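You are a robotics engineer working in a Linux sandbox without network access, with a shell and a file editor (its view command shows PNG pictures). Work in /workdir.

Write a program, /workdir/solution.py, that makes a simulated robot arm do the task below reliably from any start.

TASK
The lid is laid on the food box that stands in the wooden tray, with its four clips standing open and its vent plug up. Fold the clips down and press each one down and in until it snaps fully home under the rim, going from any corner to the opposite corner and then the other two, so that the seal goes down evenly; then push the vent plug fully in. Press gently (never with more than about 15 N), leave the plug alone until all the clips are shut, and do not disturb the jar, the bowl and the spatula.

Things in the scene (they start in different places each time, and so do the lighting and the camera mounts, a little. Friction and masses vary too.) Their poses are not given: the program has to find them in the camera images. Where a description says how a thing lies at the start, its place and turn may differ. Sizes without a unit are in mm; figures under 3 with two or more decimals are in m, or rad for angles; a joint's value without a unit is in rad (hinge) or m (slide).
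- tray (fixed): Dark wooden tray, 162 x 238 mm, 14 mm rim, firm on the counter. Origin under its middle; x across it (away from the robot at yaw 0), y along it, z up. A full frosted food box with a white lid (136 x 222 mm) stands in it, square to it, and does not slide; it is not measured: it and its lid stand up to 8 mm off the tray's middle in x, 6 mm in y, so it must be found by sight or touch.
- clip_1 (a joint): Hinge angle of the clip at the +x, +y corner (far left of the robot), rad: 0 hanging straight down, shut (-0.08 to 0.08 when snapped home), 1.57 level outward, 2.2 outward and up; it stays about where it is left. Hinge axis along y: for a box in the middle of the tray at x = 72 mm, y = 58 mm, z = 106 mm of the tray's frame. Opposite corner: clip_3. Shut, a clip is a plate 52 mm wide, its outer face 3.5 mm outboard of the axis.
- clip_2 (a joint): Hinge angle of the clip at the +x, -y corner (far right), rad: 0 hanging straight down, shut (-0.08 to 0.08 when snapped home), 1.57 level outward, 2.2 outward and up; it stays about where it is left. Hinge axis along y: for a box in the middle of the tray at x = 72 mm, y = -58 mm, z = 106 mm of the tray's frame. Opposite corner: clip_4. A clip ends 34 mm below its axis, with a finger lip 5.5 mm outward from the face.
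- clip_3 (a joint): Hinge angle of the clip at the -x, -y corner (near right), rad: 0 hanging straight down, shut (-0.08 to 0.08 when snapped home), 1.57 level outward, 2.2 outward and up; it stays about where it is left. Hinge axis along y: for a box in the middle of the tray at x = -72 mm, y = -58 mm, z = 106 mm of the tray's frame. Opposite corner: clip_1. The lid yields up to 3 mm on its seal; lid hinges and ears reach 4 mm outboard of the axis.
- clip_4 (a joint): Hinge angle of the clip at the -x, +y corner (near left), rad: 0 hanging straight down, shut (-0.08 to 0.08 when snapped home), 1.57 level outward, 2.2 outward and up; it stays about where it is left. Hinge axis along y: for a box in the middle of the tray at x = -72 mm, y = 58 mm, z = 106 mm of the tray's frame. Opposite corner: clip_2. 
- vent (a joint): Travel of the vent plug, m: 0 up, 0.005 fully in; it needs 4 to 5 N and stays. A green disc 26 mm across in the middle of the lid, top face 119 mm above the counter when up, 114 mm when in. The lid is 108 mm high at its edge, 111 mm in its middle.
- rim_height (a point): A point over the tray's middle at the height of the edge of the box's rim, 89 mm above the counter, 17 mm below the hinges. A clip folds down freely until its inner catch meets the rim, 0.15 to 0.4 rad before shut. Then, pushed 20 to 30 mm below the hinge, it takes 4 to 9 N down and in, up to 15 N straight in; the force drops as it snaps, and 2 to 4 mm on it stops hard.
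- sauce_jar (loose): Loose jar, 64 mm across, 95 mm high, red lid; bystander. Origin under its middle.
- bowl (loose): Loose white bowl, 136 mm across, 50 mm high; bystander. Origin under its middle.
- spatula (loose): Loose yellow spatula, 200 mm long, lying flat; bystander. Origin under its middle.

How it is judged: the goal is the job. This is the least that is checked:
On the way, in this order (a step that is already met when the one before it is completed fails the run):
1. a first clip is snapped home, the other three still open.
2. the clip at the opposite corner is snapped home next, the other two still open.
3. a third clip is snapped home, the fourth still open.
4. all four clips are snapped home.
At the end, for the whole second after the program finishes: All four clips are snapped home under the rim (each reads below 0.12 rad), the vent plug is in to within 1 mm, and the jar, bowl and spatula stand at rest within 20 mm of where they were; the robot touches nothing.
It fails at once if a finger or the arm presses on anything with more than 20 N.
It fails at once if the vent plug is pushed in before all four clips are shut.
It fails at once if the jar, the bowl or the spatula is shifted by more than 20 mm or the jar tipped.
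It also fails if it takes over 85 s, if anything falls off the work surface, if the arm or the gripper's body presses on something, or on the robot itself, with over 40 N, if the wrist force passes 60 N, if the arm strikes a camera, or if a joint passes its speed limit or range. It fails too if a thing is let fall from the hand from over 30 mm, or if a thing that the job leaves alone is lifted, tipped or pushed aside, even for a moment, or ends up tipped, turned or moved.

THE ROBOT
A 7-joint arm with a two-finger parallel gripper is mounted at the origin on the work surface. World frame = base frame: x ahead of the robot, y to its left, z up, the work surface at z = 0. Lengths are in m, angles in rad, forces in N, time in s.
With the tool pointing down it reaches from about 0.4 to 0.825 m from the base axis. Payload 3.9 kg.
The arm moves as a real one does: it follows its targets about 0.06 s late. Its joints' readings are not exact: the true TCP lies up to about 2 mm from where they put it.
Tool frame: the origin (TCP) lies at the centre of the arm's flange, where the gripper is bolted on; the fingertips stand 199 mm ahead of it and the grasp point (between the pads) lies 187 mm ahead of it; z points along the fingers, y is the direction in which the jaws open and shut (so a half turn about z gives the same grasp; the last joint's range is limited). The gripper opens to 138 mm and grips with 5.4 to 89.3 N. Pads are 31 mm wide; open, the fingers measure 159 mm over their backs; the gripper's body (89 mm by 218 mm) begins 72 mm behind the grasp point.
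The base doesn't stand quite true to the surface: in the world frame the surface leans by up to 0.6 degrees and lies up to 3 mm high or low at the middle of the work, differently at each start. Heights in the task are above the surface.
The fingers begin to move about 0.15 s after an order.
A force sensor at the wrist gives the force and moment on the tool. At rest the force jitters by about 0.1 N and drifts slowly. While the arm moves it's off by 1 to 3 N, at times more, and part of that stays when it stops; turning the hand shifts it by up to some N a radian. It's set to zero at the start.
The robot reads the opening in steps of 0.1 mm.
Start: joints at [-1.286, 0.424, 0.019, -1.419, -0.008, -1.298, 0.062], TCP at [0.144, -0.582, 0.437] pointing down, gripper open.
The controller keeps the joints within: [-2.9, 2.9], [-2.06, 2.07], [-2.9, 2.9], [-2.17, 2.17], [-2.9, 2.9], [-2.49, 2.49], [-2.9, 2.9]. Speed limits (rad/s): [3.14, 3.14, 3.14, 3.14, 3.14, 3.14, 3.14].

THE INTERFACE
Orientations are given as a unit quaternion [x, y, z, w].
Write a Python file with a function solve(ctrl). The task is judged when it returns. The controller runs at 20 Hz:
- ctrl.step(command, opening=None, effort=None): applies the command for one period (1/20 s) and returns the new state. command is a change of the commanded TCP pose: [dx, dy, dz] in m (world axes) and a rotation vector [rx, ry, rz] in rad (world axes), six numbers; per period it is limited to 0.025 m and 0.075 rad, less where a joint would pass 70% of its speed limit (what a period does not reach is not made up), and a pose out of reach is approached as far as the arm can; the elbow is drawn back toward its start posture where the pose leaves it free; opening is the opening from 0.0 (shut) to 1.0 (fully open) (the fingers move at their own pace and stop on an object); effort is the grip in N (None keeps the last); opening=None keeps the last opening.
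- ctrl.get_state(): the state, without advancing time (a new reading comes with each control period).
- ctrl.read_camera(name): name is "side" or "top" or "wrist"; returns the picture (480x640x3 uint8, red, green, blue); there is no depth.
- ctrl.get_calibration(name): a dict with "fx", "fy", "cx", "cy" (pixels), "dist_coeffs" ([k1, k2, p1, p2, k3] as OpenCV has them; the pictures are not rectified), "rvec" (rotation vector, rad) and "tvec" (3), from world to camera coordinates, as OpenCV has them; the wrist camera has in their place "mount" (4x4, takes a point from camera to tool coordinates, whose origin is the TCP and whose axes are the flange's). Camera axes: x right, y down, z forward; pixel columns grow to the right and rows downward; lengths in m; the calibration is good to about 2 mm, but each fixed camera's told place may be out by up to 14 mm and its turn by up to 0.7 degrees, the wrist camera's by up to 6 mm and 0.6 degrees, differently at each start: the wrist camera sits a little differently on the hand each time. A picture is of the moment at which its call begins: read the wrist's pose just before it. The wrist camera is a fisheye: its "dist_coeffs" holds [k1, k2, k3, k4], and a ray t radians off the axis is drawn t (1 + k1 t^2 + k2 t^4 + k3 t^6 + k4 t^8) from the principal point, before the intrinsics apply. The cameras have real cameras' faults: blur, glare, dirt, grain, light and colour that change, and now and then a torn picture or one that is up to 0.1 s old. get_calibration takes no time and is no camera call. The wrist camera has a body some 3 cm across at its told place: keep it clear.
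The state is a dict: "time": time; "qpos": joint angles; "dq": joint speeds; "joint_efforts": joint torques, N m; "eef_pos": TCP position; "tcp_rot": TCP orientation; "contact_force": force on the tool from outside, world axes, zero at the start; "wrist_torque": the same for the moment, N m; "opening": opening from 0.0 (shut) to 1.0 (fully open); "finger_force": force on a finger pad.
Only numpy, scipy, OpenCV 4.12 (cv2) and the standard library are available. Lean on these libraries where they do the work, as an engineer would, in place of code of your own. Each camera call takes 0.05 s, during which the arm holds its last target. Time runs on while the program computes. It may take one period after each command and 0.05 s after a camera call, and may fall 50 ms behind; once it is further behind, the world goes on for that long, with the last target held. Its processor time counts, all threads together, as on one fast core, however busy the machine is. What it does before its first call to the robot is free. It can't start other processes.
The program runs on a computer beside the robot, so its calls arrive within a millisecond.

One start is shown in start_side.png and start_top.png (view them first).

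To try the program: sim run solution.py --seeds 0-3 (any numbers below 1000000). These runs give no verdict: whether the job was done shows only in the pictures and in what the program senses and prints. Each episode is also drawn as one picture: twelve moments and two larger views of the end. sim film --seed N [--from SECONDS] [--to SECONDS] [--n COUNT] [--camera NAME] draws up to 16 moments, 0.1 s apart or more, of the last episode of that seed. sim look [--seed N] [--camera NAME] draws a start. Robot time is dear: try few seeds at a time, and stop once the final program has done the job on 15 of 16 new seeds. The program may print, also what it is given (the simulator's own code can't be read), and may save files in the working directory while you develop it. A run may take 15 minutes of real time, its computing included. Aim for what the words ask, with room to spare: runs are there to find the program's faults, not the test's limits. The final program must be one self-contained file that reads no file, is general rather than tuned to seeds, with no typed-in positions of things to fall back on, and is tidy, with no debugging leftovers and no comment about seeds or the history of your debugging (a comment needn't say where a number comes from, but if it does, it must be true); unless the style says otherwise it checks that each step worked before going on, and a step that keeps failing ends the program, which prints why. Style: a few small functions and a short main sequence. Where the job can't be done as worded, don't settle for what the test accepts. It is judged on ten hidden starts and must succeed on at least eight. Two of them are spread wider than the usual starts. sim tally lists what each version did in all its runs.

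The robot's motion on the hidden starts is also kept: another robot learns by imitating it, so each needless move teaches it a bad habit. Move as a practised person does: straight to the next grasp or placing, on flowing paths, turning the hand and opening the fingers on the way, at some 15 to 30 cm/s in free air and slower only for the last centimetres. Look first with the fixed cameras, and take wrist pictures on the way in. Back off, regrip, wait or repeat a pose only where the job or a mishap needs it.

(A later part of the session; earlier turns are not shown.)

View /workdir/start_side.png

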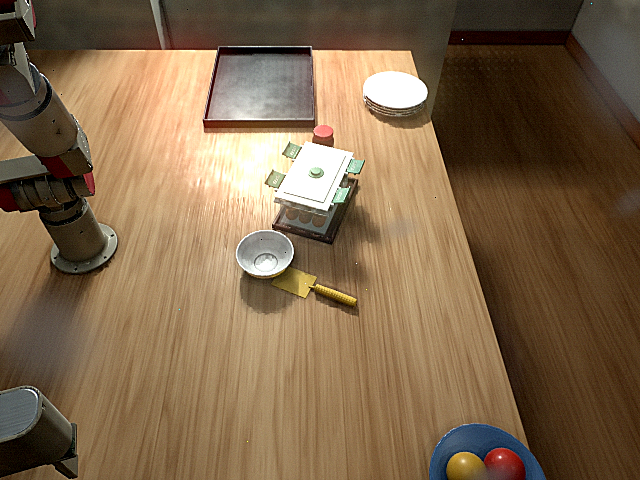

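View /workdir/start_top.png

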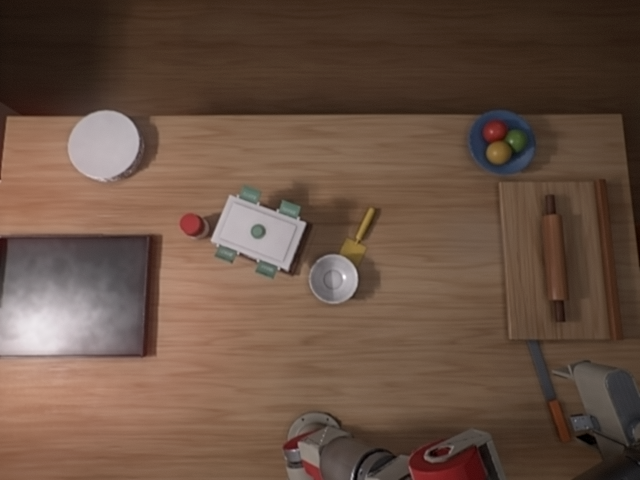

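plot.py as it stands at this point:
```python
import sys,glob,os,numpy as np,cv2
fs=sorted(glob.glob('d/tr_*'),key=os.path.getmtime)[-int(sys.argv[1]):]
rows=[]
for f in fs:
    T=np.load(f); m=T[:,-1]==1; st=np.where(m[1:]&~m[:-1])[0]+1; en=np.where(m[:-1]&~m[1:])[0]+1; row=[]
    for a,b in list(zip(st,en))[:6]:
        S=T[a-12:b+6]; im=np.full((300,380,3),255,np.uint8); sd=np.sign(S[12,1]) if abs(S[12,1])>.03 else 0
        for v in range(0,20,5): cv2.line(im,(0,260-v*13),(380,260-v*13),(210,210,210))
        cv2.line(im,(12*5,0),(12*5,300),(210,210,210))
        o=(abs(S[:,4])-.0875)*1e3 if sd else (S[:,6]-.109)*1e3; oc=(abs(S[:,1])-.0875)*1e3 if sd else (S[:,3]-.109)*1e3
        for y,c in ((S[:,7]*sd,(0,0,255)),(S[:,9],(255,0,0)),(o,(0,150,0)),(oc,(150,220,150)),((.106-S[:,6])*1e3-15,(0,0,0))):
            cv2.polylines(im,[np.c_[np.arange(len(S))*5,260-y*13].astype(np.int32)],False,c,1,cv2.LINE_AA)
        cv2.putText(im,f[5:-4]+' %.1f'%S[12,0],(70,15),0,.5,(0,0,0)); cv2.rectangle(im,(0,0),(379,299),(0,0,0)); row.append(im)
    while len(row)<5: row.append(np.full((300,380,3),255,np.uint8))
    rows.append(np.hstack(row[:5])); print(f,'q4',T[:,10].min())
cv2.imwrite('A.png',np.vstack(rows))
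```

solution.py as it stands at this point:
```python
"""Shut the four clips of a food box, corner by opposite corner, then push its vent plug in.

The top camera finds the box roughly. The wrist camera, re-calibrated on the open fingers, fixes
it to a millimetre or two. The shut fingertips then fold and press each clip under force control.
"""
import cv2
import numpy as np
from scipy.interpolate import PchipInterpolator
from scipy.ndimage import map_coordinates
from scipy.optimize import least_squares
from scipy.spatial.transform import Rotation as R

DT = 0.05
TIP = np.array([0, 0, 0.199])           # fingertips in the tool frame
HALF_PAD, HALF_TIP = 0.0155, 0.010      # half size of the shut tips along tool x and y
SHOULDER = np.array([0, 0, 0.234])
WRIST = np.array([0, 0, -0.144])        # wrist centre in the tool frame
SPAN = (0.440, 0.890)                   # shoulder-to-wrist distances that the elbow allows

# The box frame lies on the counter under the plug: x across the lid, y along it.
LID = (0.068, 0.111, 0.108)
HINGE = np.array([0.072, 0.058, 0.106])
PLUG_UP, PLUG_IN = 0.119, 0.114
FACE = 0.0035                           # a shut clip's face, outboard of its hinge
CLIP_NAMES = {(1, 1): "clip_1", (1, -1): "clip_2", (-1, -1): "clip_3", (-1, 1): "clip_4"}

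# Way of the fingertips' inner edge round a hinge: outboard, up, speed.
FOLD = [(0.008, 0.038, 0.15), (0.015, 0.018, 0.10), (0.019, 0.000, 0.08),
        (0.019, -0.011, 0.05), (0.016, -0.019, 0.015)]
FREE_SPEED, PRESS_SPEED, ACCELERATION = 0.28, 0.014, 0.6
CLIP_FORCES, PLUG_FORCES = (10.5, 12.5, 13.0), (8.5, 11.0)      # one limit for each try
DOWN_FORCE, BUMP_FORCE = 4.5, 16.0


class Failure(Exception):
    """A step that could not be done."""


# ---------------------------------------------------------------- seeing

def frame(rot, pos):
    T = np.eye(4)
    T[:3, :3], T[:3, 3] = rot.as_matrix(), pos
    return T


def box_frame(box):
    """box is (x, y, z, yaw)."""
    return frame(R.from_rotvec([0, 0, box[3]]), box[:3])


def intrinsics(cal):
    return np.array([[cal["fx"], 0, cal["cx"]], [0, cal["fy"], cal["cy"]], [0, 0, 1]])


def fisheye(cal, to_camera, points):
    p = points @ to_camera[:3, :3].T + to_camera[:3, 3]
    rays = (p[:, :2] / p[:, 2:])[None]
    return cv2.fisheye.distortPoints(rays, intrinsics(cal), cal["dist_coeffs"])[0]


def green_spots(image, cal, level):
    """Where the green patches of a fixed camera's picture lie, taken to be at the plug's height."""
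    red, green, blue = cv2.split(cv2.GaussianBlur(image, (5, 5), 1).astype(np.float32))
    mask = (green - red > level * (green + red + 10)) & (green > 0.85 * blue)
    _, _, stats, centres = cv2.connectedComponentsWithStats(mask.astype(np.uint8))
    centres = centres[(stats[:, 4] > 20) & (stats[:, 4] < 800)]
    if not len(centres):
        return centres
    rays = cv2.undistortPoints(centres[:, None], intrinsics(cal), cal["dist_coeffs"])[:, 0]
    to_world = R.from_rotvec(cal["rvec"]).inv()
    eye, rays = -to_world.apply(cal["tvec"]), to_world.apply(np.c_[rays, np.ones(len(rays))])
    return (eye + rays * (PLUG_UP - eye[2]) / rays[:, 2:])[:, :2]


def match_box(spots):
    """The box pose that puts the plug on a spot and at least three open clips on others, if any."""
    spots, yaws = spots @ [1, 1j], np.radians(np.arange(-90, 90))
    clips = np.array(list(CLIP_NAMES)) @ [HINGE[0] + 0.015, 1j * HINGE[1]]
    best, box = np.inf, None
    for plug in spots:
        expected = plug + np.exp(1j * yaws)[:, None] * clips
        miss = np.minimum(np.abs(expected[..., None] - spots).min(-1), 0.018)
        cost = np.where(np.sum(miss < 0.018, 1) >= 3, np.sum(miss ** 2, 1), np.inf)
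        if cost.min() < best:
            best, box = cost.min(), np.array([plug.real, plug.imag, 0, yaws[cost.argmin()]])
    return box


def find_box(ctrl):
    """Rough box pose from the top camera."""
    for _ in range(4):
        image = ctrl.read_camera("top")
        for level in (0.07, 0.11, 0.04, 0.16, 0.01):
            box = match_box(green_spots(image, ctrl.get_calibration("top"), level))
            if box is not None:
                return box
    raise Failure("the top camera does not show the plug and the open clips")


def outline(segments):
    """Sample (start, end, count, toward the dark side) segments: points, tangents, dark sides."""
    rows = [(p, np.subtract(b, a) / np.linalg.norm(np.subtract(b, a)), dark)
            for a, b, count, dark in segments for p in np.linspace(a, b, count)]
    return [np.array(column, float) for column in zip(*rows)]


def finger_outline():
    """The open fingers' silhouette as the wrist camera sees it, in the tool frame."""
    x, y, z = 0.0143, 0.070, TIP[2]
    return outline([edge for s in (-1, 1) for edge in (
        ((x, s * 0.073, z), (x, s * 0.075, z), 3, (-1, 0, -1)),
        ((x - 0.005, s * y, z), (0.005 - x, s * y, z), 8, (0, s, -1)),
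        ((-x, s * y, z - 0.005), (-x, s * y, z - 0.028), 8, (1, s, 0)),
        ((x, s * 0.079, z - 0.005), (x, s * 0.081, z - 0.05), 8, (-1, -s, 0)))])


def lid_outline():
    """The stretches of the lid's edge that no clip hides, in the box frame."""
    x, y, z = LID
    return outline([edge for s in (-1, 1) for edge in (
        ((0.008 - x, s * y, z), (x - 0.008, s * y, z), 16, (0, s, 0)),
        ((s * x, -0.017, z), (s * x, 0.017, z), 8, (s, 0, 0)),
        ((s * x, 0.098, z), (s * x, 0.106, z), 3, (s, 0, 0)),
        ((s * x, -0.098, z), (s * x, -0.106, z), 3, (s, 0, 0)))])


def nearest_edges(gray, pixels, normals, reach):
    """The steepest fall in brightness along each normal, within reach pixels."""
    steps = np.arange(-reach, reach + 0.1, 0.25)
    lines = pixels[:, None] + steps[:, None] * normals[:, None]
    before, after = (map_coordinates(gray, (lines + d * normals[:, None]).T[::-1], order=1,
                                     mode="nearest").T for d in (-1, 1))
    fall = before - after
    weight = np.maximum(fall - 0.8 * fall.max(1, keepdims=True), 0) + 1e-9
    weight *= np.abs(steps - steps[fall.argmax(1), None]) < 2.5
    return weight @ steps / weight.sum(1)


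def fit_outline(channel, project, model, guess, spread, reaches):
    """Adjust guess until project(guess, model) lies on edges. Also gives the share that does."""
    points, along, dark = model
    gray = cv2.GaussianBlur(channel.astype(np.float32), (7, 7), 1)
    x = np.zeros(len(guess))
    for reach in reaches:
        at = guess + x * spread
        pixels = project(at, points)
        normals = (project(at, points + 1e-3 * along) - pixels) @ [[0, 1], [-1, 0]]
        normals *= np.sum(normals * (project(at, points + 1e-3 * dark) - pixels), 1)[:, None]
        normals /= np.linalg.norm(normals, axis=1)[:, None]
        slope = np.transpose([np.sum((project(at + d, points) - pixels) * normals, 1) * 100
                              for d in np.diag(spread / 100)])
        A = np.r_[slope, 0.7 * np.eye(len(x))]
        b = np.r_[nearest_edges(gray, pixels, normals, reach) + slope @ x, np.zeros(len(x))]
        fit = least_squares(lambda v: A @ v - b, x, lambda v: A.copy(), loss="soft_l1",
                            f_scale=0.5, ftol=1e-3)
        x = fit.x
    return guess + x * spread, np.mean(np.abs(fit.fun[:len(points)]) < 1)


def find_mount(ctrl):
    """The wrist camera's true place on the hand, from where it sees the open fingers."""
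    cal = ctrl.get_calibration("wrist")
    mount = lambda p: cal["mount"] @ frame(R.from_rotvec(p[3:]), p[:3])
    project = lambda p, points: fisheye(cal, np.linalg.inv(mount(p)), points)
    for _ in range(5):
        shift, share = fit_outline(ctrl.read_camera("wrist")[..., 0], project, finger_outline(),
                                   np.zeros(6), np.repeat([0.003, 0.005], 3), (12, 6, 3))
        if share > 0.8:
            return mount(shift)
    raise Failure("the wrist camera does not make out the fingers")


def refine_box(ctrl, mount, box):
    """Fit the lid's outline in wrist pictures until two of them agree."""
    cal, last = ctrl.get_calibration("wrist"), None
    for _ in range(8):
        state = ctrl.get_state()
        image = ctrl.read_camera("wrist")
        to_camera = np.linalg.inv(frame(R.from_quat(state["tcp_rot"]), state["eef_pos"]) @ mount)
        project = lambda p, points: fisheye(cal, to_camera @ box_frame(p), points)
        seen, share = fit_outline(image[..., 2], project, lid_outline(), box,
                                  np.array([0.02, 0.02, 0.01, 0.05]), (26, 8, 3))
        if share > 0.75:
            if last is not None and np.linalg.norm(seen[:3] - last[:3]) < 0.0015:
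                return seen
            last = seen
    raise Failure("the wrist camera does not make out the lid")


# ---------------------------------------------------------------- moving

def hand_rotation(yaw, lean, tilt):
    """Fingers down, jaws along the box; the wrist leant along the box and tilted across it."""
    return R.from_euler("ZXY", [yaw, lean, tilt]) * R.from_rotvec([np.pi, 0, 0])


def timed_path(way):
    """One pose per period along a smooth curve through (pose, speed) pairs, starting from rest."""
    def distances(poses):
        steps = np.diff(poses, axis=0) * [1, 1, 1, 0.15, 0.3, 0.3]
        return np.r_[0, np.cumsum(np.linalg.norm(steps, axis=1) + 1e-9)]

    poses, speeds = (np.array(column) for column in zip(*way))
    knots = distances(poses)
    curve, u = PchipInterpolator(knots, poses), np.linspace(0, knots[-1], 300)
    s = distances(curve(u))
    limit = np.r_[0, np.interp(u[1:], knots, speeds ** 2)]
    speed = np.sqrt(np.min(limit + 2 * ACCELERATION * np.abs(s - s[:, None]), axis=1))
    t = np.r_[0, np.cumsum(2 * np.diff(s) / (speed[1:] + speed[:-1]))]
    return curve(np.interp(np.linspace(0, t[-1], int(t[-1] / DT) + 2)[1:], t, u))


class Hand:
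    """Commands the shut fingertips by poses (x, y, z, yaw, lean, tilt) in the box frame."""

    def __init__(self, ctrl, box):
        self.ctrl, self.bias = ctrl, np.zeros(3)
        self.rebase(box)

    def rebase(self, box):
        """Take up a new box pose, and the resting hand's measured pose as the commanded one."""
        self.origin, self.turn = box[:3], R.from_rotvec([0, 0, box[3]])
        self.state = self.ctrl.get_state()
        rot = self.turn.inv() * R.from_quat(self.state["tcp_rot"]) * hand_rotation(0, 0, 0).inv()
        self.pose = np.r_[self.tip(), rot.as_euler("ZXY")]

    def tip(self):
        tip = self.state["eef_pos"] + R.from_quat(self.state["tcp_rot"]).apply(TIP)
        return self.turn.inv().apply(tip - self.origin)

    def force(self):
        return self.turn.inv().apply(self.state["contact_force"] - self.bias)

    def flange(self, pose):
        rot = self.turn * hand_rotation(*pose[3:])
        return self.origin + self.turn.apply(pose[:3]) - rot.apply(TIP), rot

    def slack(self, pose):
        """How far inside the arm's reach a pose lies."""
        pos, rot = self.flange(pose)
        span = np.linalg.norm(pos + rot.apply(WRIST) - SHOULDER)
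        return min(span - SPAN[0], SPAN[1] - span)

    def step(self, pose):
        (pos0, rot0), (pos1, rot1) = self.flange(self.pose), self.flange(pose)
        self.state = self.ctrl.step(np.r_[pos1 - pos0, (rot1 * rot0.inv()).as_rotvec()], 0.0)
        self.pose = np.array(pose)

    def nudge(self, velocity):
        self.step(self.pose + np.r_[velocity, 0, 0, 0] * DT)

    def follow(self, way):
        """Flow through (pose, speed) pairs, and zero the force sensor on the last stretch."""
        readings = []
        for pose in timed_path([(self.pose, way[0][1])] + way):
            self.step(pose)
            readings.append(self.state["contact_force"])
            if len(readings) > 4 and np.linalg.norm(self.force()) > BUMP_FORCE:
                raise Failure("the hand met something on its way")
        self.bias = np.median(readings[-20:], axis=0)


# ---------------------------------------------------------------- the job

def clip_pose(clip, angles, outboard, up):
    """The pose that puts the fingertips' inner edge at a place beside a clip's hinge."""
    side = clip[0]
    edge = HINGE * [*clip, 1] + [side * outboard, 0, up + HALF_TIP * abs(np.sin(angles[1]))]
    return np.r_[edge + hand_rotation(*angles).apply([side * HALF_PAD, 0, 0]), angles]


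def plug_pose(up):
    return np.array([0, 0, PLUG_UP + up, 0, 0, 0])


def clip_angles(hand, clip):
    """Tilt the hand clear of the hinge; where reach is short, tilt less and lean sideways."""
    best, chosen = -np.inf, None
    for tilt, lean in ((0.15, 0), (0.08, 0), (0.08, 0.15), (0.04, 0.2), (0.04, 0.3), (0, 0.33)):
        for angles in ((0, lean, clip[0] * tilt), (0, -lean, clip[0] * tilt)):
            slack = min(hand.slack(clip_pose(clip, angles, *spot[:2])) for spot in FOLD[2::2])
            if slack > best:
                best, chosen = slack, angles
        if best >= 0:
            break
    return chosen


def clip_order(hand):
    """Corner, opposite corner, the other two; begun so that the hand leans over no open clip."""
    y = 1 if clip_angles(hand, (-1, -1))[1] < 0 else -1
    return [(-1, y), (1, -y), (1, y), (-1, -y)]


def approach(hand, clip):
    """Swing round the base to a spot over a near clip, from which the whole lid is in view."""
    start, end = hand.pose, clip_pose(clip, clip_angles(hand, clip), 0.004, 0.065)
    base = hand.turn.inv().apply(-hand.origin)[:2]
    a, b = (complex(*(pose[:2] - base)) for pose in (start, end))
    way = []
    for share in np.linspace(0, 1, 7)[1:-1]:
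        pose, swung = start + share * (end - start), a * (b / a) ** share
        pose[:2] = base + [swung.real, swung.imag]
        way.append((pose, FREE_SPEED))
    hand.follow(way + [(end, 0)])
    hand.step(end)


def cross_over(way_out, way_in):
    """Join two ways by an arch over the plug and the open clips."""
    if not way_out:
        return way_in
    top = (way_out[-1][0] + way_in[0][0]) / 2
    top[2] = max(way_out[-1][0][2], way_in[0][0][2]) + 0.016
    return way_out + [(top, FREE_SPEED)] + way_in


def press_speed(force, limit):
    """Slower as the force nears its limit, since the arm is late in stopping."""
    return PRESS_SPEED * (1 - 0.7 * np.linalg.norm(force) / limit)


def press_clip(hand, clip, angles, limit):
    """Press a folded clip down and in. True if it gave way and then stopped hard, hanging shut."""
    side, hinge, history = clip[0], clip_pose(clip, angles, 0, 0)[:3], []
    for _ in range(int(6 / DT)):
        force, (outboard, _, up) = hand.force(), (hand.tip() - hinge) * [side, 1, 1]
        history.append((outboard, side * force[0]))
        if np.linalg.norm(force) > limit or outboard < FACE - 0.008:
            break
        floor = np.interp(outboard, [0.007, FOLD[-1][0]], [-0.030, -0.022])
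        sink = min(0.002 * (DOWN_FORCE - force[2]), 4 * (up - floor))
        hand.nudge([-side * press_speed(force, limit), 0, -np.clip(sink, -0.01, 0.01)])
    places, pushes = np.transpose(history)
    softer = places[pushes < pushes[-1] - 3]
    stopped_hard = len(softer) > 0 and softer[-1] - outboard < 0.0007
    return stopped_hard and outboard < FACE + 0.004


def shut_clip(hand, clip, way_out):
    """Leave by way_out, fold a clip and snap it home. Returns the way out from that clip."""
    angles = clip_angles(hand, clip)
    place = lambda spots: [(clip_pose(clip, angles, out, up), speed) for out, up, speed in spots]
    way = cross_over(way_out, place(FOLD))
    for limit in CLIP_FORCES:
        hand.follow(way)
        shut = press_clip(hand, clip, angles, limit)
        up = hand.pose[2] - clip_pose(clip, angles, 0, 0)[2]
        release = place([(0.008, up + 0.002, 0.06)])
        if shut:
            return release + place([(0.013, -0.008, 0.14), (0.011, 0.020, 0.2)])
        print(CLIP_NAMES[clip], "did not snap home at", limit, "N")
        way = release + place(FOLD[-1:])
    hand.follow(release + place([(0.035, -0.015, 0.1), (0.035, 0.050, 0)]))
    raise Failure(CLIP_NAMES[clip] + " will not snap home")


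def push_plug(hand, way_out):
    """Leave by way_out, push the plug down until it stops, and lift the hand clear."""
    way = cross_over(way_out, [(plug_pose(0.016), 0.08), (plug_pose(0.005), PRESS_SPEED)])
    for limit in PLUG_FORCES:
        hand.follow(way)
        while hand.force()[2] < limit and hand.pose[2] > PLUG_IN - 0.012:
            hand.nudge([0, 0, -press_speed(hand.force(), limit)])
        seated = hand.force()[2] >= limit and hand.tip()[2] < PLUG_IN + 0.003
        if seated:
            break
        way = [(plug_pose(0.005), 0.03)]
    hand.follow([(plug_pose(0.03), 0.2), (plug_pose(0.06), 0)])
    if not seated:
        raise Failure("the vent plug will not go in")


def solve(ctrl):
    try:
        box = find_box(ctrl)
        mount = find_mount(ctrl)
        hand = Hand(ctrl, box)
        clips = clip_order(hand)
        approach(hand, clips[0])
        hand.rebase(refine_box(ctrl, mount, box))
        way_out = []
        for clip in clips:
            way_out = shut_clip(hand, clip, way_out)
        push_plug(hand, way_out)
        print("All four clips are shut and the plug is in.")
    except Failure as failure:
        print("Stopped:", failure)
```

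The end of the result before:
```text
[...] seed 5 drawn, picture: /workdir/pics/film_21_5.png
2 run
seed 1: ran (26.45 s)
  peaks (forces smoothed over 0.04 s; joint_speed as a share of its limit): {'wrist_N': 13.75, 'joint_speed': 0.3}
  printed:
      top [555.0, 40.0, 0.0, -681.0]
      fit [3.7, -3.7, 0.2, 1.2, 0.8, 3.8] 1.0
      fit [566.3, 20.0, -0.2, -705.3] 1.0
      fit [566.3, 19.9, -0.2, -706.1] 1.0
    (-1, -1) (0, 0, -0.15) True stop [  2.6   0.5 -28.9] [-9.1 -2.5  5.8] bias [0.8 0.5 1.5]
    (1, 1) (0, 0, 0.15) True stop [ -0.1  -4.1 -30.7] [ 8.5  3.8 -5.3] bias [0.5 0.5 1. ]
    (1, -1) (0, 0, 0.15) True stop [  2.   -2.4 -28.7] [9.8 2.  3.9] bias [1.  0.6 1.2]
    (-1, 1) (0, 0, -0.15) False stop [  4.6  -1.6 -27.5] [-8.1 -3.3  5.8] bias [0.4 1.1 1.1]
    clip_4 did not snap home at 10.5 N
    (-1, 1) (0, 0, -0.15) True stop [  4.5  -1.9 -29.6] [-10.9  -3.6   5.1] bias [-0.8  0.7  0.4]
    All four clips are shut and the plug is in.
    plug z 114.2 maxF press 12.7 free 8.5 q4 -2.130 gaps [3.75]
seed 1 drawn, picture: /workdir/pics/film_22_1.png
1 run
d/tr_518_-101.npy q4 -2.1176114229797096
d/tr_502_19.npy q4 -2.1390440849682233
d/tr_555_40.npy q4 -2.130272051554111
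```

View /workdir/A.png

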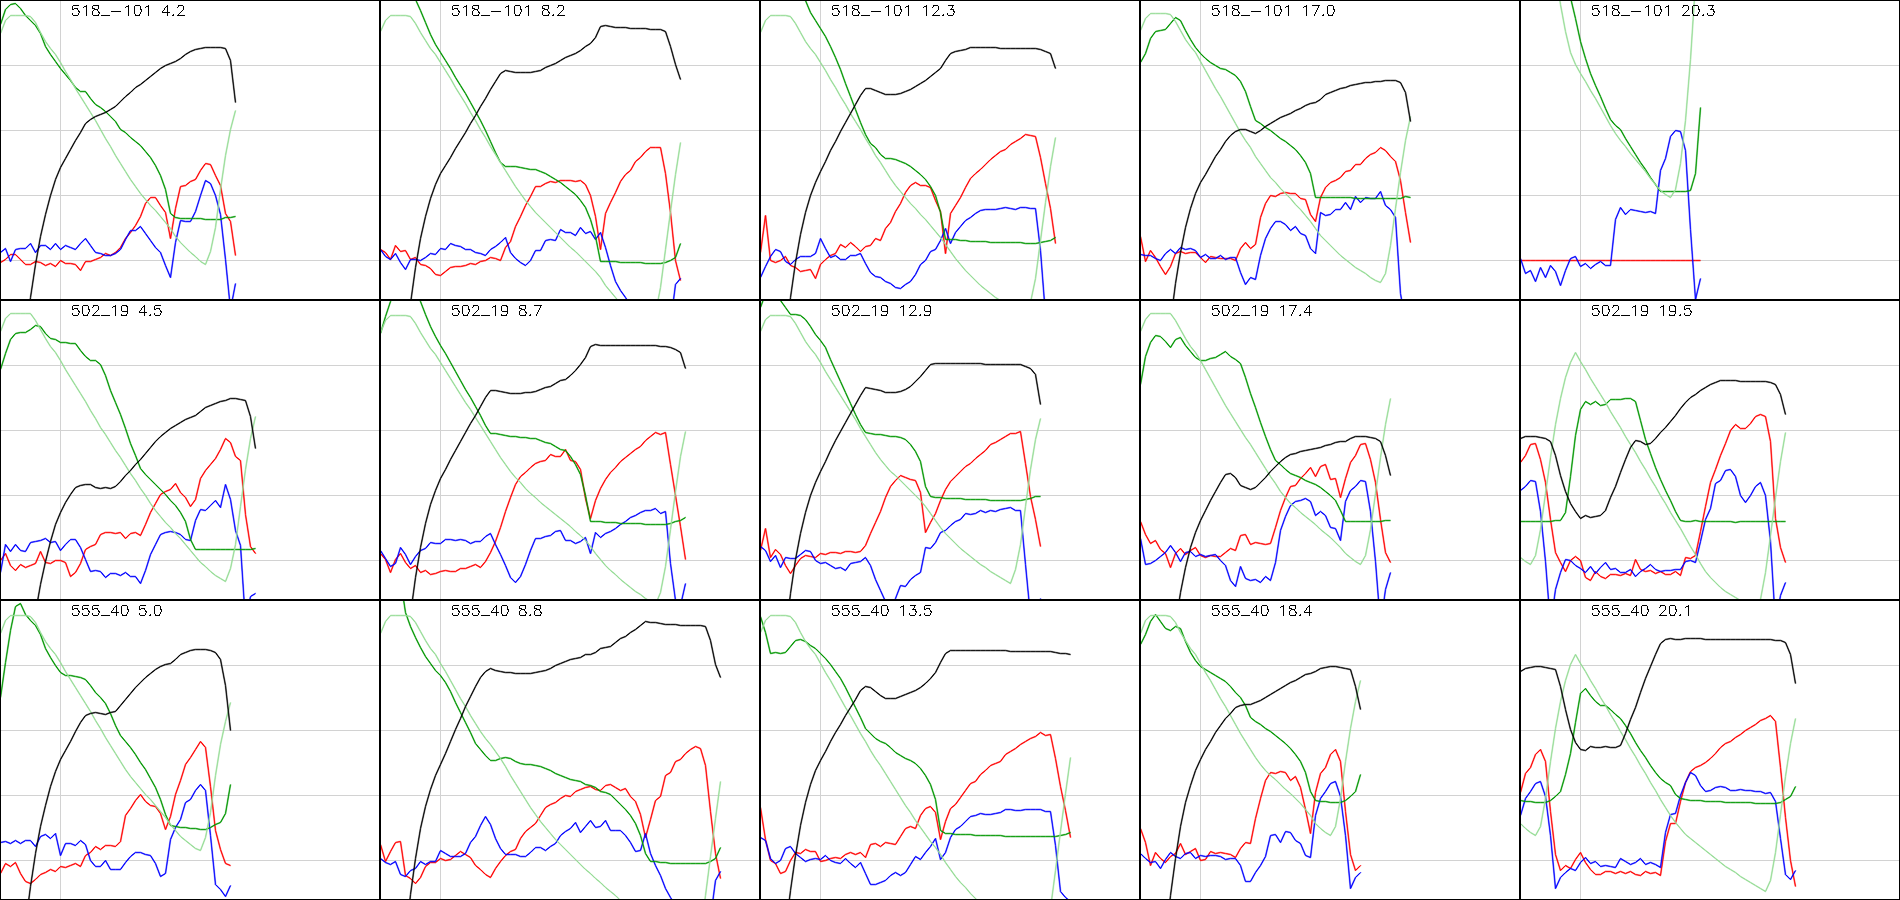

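```bash
cd /workdir; python3 - <<'E'
s=open('solution.py').read()
s=s.replace("""CLIP_FORCES, PLUG_FORCES = (10.5, 12.5, 13.0), (8.5, 11.0)      # one limit for each try
DOWN_FORCE, BUMP_FORCE = 4.5, 16.0
""","""DOWN_FORCE = 4.5                        # squeezes the seal while a clip is pushed in
HOME_FORCE = 9.0                        # proves that a clip or the plug is against its stop
MAX_FORCE, BUMP_FORCE = 13.0, 16.0
TRIES = 3
""")
a=s.index("def press_speed");b=s.index("def solve(")
s=s[:a]+'''def press_speed(force):
    """Slower as the force grows, since the arm is late in stopping."""
    return PRESS_SPEED * (1 - 0.75 * np.linalg.norm(force) / MAX_FORCE)


def press_clip(hand, clip, angles):
    """Press a folded clip down and in. True once it stands against its stop, hanging shut."""
    side, hinge = clip[0], clip_pose(clip, angles, 0, 0)[:3]
    places, loaded_at = [], None
    for _ in range(int(6 / DT)):
        force, (outboard, _, up) = hand.force(), (hand.tip() - hinge) * [side, 1, 1]
        load = np.linalg.norm(force)
        places.append(outboard)
        if loaded_at is None and load > 3:
            loaded_at = outboard
        stopped = len(places) > 4 and np.ptp(places[-4:]) < 0.00025 and outboard < FACE + 0.004
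        if stopped and load > HOME_FORCE and loaded_at - outboard > 0.0025:
            return True
        if load > MAX_FORCE or outboard < FACE - 0.008:
            return stopped
        # Sink onto the finger lip, but never so deep as to slip off its end.
        floor = np.interp(outboard, [0.007, FOLD[-1][0]], [-0.032, -0.023])
        sink = min(0.002 * (DOWN_FORCE - force[2]), 4 * max(up - floor, 0))
        hand.nudge([-side * press_speed(force), 0, -np.clip(sink, -0.012, 0.012)])
    return False


def shut_clip(hand, clip, way_out):
    """Leave by way_out, fold a clip and snap it home. Returns the way out from that clip."""
    angles = clip_angles(hand, clip)
    place = lambda spots: [(clip_pose(clip, angles, out, up), speed) for out, up, speed in spots]
    way = cross_over(way_out, place(FOLD))
    for _ in range(TRIES):
        hand.follow(way)
        shut = press_clip(hand, clip, angles)
        up = hand.pose[2] - clip_pose(clip, angles, 0, 0)[2]
        release = place([(0.008, up + 0.001, 0.06)])
        if shut:
            return release + place([(0.013, -0.008, 0.14), (0.011, 0.020, 0.2)])
        print(CLIP_NAMES[clip], "did not snap home")
        way = release + place(FOLD[-1:])
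    hand.follow(release + place([(0.030, -0.015, 0.1), (0.030, 0.050, 0)]))
    raise Failure(f"{CLIP_NAMES[clip]} is not home after {TRIES} tries")


def push_plug(hand, way_out):
    """Leave by way_out, push the plug down until it stops, and lift the hand clear."""
    way = cross_over(way_out, [(plug_pose(0.016), 0.08), (plug_pose(0.005), PRESS_SPEED)])
    for limit in (HOME_FORCE, MAX_FORCE):
        hand.follow(way)
        while hand.force()[2] < limit and hand.pose[2] > PLUG_IN - 0.012:
            hand.nudge([0, 0, -press_speed(hand.force())])
        seated = hand.force()[2] >= limit and hand.tip()[2] < PLUG_IN + 0.003
        if seated:
            break
        way = [(plug_pose(0.005), 0.03)]
    hand.follow([(plug_pose(0.03), 0.2), (plug_pose(0.06), 0)])
    if not seated:
        raise Failure("the vent plug did not reach its stop")


'''+s[b:]
open('solution.py','w').write(s)
h=open('hook.py').read().replace(",limit)",")").replace("'q4 %.3f'","'at',T[~near][F[~near].argmax(),[0,7,8,9]].round(1),'q4 %.3f'")
open('hook.py','w').write(h)
E
cat solution.py hook.py > dev.py; sim run dev.py --seeds 10-15;  python3 plot.py 6
```

View /workdir/A.png

```text
seed 10: ran (22.45 s)
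  peaks (forces smoothed over 0.04 s; joint_speed as a share of its limit): {'wrist_N': 10.83, 'joint_speed': 0.31}
  printed:
      top [560.0, -21.0, 0.0, -384.0]
      fit [3.3, -4.1, -3.4, -0.7, 2.1, 4.9] 1.0
      fit [562.7, -24.2, 1.8, -408.5] 0.98
      fit [562.7, -24.2, 1.8, -409.0] 0.98
    (-1, -1) (0, 0, -0.15) True stop [  2.9  -0.8 -28.9] [-8.4 -0.3  6.1] bias [-0.5 -0.2 -0.1]
    (1, 1) (0, 0, 0.15) True stop [ -0.8  -1.2 -31.1] [8.5 0.9 3.4] bias [-0.1 -0.5 -0.2]
    (1, -1) (0, 0, 0.15) True stop [  1.6  -1.5 -30.6] [8.2 1.5 3.7] bias [ 0.1 -0.6 -0.4]
    (-1, 1) (0, 0, -0.15) True stop [  5.1  -1.4 -27.9] [-8.2 -2.3  5.9] bias [-0.3  0.  -0.2]
    All four clips are shut and the plug is in.
    plug z 113.8 maxF press 11.8 free 9.8 at [ 3.9 -6.  -0.7  7.7] q4 -2.155 gaps [3.35]
seed 11: ran (21.85 s)
  peaks (forces smoothed over 0.04 s; joint_speed as a share of its limit): {'wrist_N': 12.02, 'joint_speed': 0.34}
  printed:
      top [485.0, -97.0, 0.0, -122.0]
      fit [-1.5, -5.5, -2.4, -0.4, -5.2, -2.0] 1.0
      fit [500.6, -99.3, -3.1, -142.6] 1.0
      fit [500.6, -99.4, -3.1, -143.3] 0.98
    (-1, -1) (0, 0.15, -0.08) True stop [  1.7  -0.8 -29.8] [-8.2  1.3  4.8] bias [ 0.4 -0.3  0.8]
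    (1, 1) (0, 0, 0.15) True stop [  1.3   0.4 -28.8] [ 8.5 -0.2  3.7] bias [ 0.  -0.   0.5]
    (1, -1) (0, 0, 0.15) True stop [  3.1  -1.5 -28.7] [8.2 0.5 3.7] bias [0.3 0.1 0.6]
    (-1, 1) (0, -0.2, -0.04) True stop [  3.8  -1.3 -26.8] [-7.7 -0.5  5. ] bias [0.1 0.3 0.8]
    All four clips are shut and the plug is in.
    plug z 114.8 maxF press 12.5 free 8.1 at [ 6.2 -3.1 -7.5 -0.7] q4 -2.144 gaps [2.85]
seed 12: ran (23.0 s)
  peaks (forces smoothed over 0.04 s; joint_speed as a share of its limit): {'wrist_N': 10.51, 'joint_speed': 0.32}
  printed:
      top [616.0, 122.0, 0.0, 192.0]
      fit [0.2, -0.5, 4.4, 0.0, 0.8, 1.0] 1.0
      fit [618.2, 113.6, 2.0, 174.4] 1.0
      fit [618.1, 113.6, 2.1, 174.2] 1.0
    (-1, -1) (0, 0, -0.15) True stop [  0.6   1.  -29. ] [-8.3  0.8  5.4] bias [ 0.4 -0.8 -0.9]
    (1, 1) (0, 0, 0.15) True stop [  1.5   1.6 -29.2] [8.6 0.8 3.3] bias [ 0.3 -0.2 -1.1]
    (1, -1) (0, 0, 0.15) True stop [  4.1  -0.6 -27.5] [8.4 0.6 3.5] bias [-0.1 -0.1 -0.8]
    (-1, 1) (0, 0, -0.15) True stop [  3.2  -0.4 -26.6] [-8.6 -0.7  5.9] bias [-0.2 -0.1 -0.5]
    All four clips are shut and the plug is in.
    plug z 113.5 maxF press 11.3 free 6.0 at [19.2 -2.7  5.3 -0.3] q4 -1.982 gaps [4.]
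seed 13: ran (22.9 s)
  peaks (forces smoothed over 0.04 s; joint_speed as a share of its limit): {'wrist_N': 9.96, 'joint_speed': 0.35}
  printed:
      top [641.0, 22.0, 0.0, -244.0]
      fit [-3.3, -2.1, 2.8, -0.8, -2.5, -2.6] 1.0
      fit [630.7, 12.1, 0.4, -252.8] 1.0
      fit [630.7, 12.1, 0.3, -253.0] 1.0
    (-1, -1) (0, 0, -0.15) True stop [  0.9   1.7 -29.3] [-8.   0.3  4.5] bias [ 0.3 -0.6 -0.3]
    (1, 1) (0, 0, 0.15) True stop [  1.7  -1.3 -29.5] [8.6 2.1 3.3] bias [ 1.2  0.2 -0.2]
    (1, -1) (0, 0, 0.15) True stop [  3.7  -0.8 -28.6] [8.4 0.8 3.4] bias [ 0.9 -0.  -0.2]
    (-1, 1) (0, 0, -0.15) True stop [  2.9   1.  -27.7] [-8.2 -1.3  4.1] bias [ 0.4  0.4 -0.2]
    All four clips are shut and the plug is in.
    plug z 113.8 maxF press 10.9 free 9.5 at [12.2 -0.6 -9.2 -2.2] q4 -2.009 gaps [3.75]
seed 14: ran (22.65 s)
  peaks (forces smoothed over 0.04 s; joint_speed as a share of its limit): {'wrist_N': 9.78, 'joint_speed': 0.41}
  printed:
      top [495.0, -134.0, 0.0, 332.0]
      fit [-1.6, -4.1, 0.3, -0.2, 0.3, 2.2] 1.0
      fit [497.6, -148.6, 1.6, 293.8] 1.0
      fit [497.6, -148.7, 1.7, 293.3] 1.0
    (-1, -1) (0, 0, -0.15) True stop [  1.   -4.4 -31.4] [-8.2  1.2  4.4] bias [ 0.6 -0.6 -1. ]
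    (1, 1) (0, 0, 0.15) True stop [  1.4  -1.7 -29.8] [ 8.1 -2.5  3.8] bias [ 0.4  0.4 -0.6]
    (1, -1) (0, 0, 0.15) True stop [  3.6  -1.7 -28.7] [8.2 0.6 3.7] bias [ 0.5  0.2 -0.6]
    (-1, 1) (0, 0.15, -0.08) True stop [  3.5  -3.9 -29.5] [-8.2  1.4  4. ] bias [-0.2 -0.4 -0.6]
    All four clips are shut and the plug is in.
    plug z 112.9 maxF press 11.1 free 8.7 at [ 6.5 -8.  -3.2  1.6] q4 -2.084 gaps [2.75]
seed 15: ran (22.5 s)
  peaks (forces smoothed over 0.04 s; joint_speed as a share of its limit): {'wrist_N': 12.09, 'joint_speed': 0.28}
  printed:
      top [543.0, 53.0, 0.0, -17.0]
      fit [5.1, -1.1, 3.9, 3.7, 0.8, 0.8] 1.0
      fit [543.5, 45.1, -1.5, -49.3] 1.0
      fit [543.5, 45.1, -1.7, -48.7] 1.0
    (-1, -1) (0, 0, -0.08) True stop [  0.5  -0.7 -30.8] [-8.1  0.7  4.6] bias [-0.5 -0.1  1.3]
    (1, 1) (0, 0, 0.15) True stop [  2.4  -1.3 -29.2] [8.5 1.1 3.6] bias [-0.8  0.   1.5]
    (1, -1) (0, 0, 0.15) True stop [  4.4  -1.7 -29.3] [8.6 0.  3.2] bias [-0.1 -0.   1.3]
    (-1, 1) (0, 0, -0.15) True stop [  2.3  -1.  -28.9] [-7.6 -0.4  5.3] bias [-0.8  0.5  1. ]
    All four clips are shut and the plug is in.
    plug z 113.8 maxF press 12.0 free 6.5 at [ 4.  -4.6 -0.5  4.7] q4 -2.137 gaps [3.55]
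seed 10 drawn, picture: /workdir/pics/film_28_10.png
seed 11 drawn, picture: /workdir/pics/film_28_11.png
seed 12 drawn, picture: /workdir/pics/film_28_12.png
seed 13 drawn, picture: /workdir/pics/film_28_13.png
seed 14 drawn, picture: /workdir/pics/film_28_14.png
seed 15 drawn, picture: /workdir/pics/film_28_15.png
6 run
d/tr_485_-96.npy q4 -2.144260595603654
d/tr_560_-21.npy q4 -2.155452825631939
d/tr_641_22.npy q4 -2.0091146213780395
d/tr_616_121.npy q4 -1.9816486557693371
d/tr_495_-134.npy q4 -2.0836122774898573
d/tr_542_52.npy q4 -2.137205408665718
```

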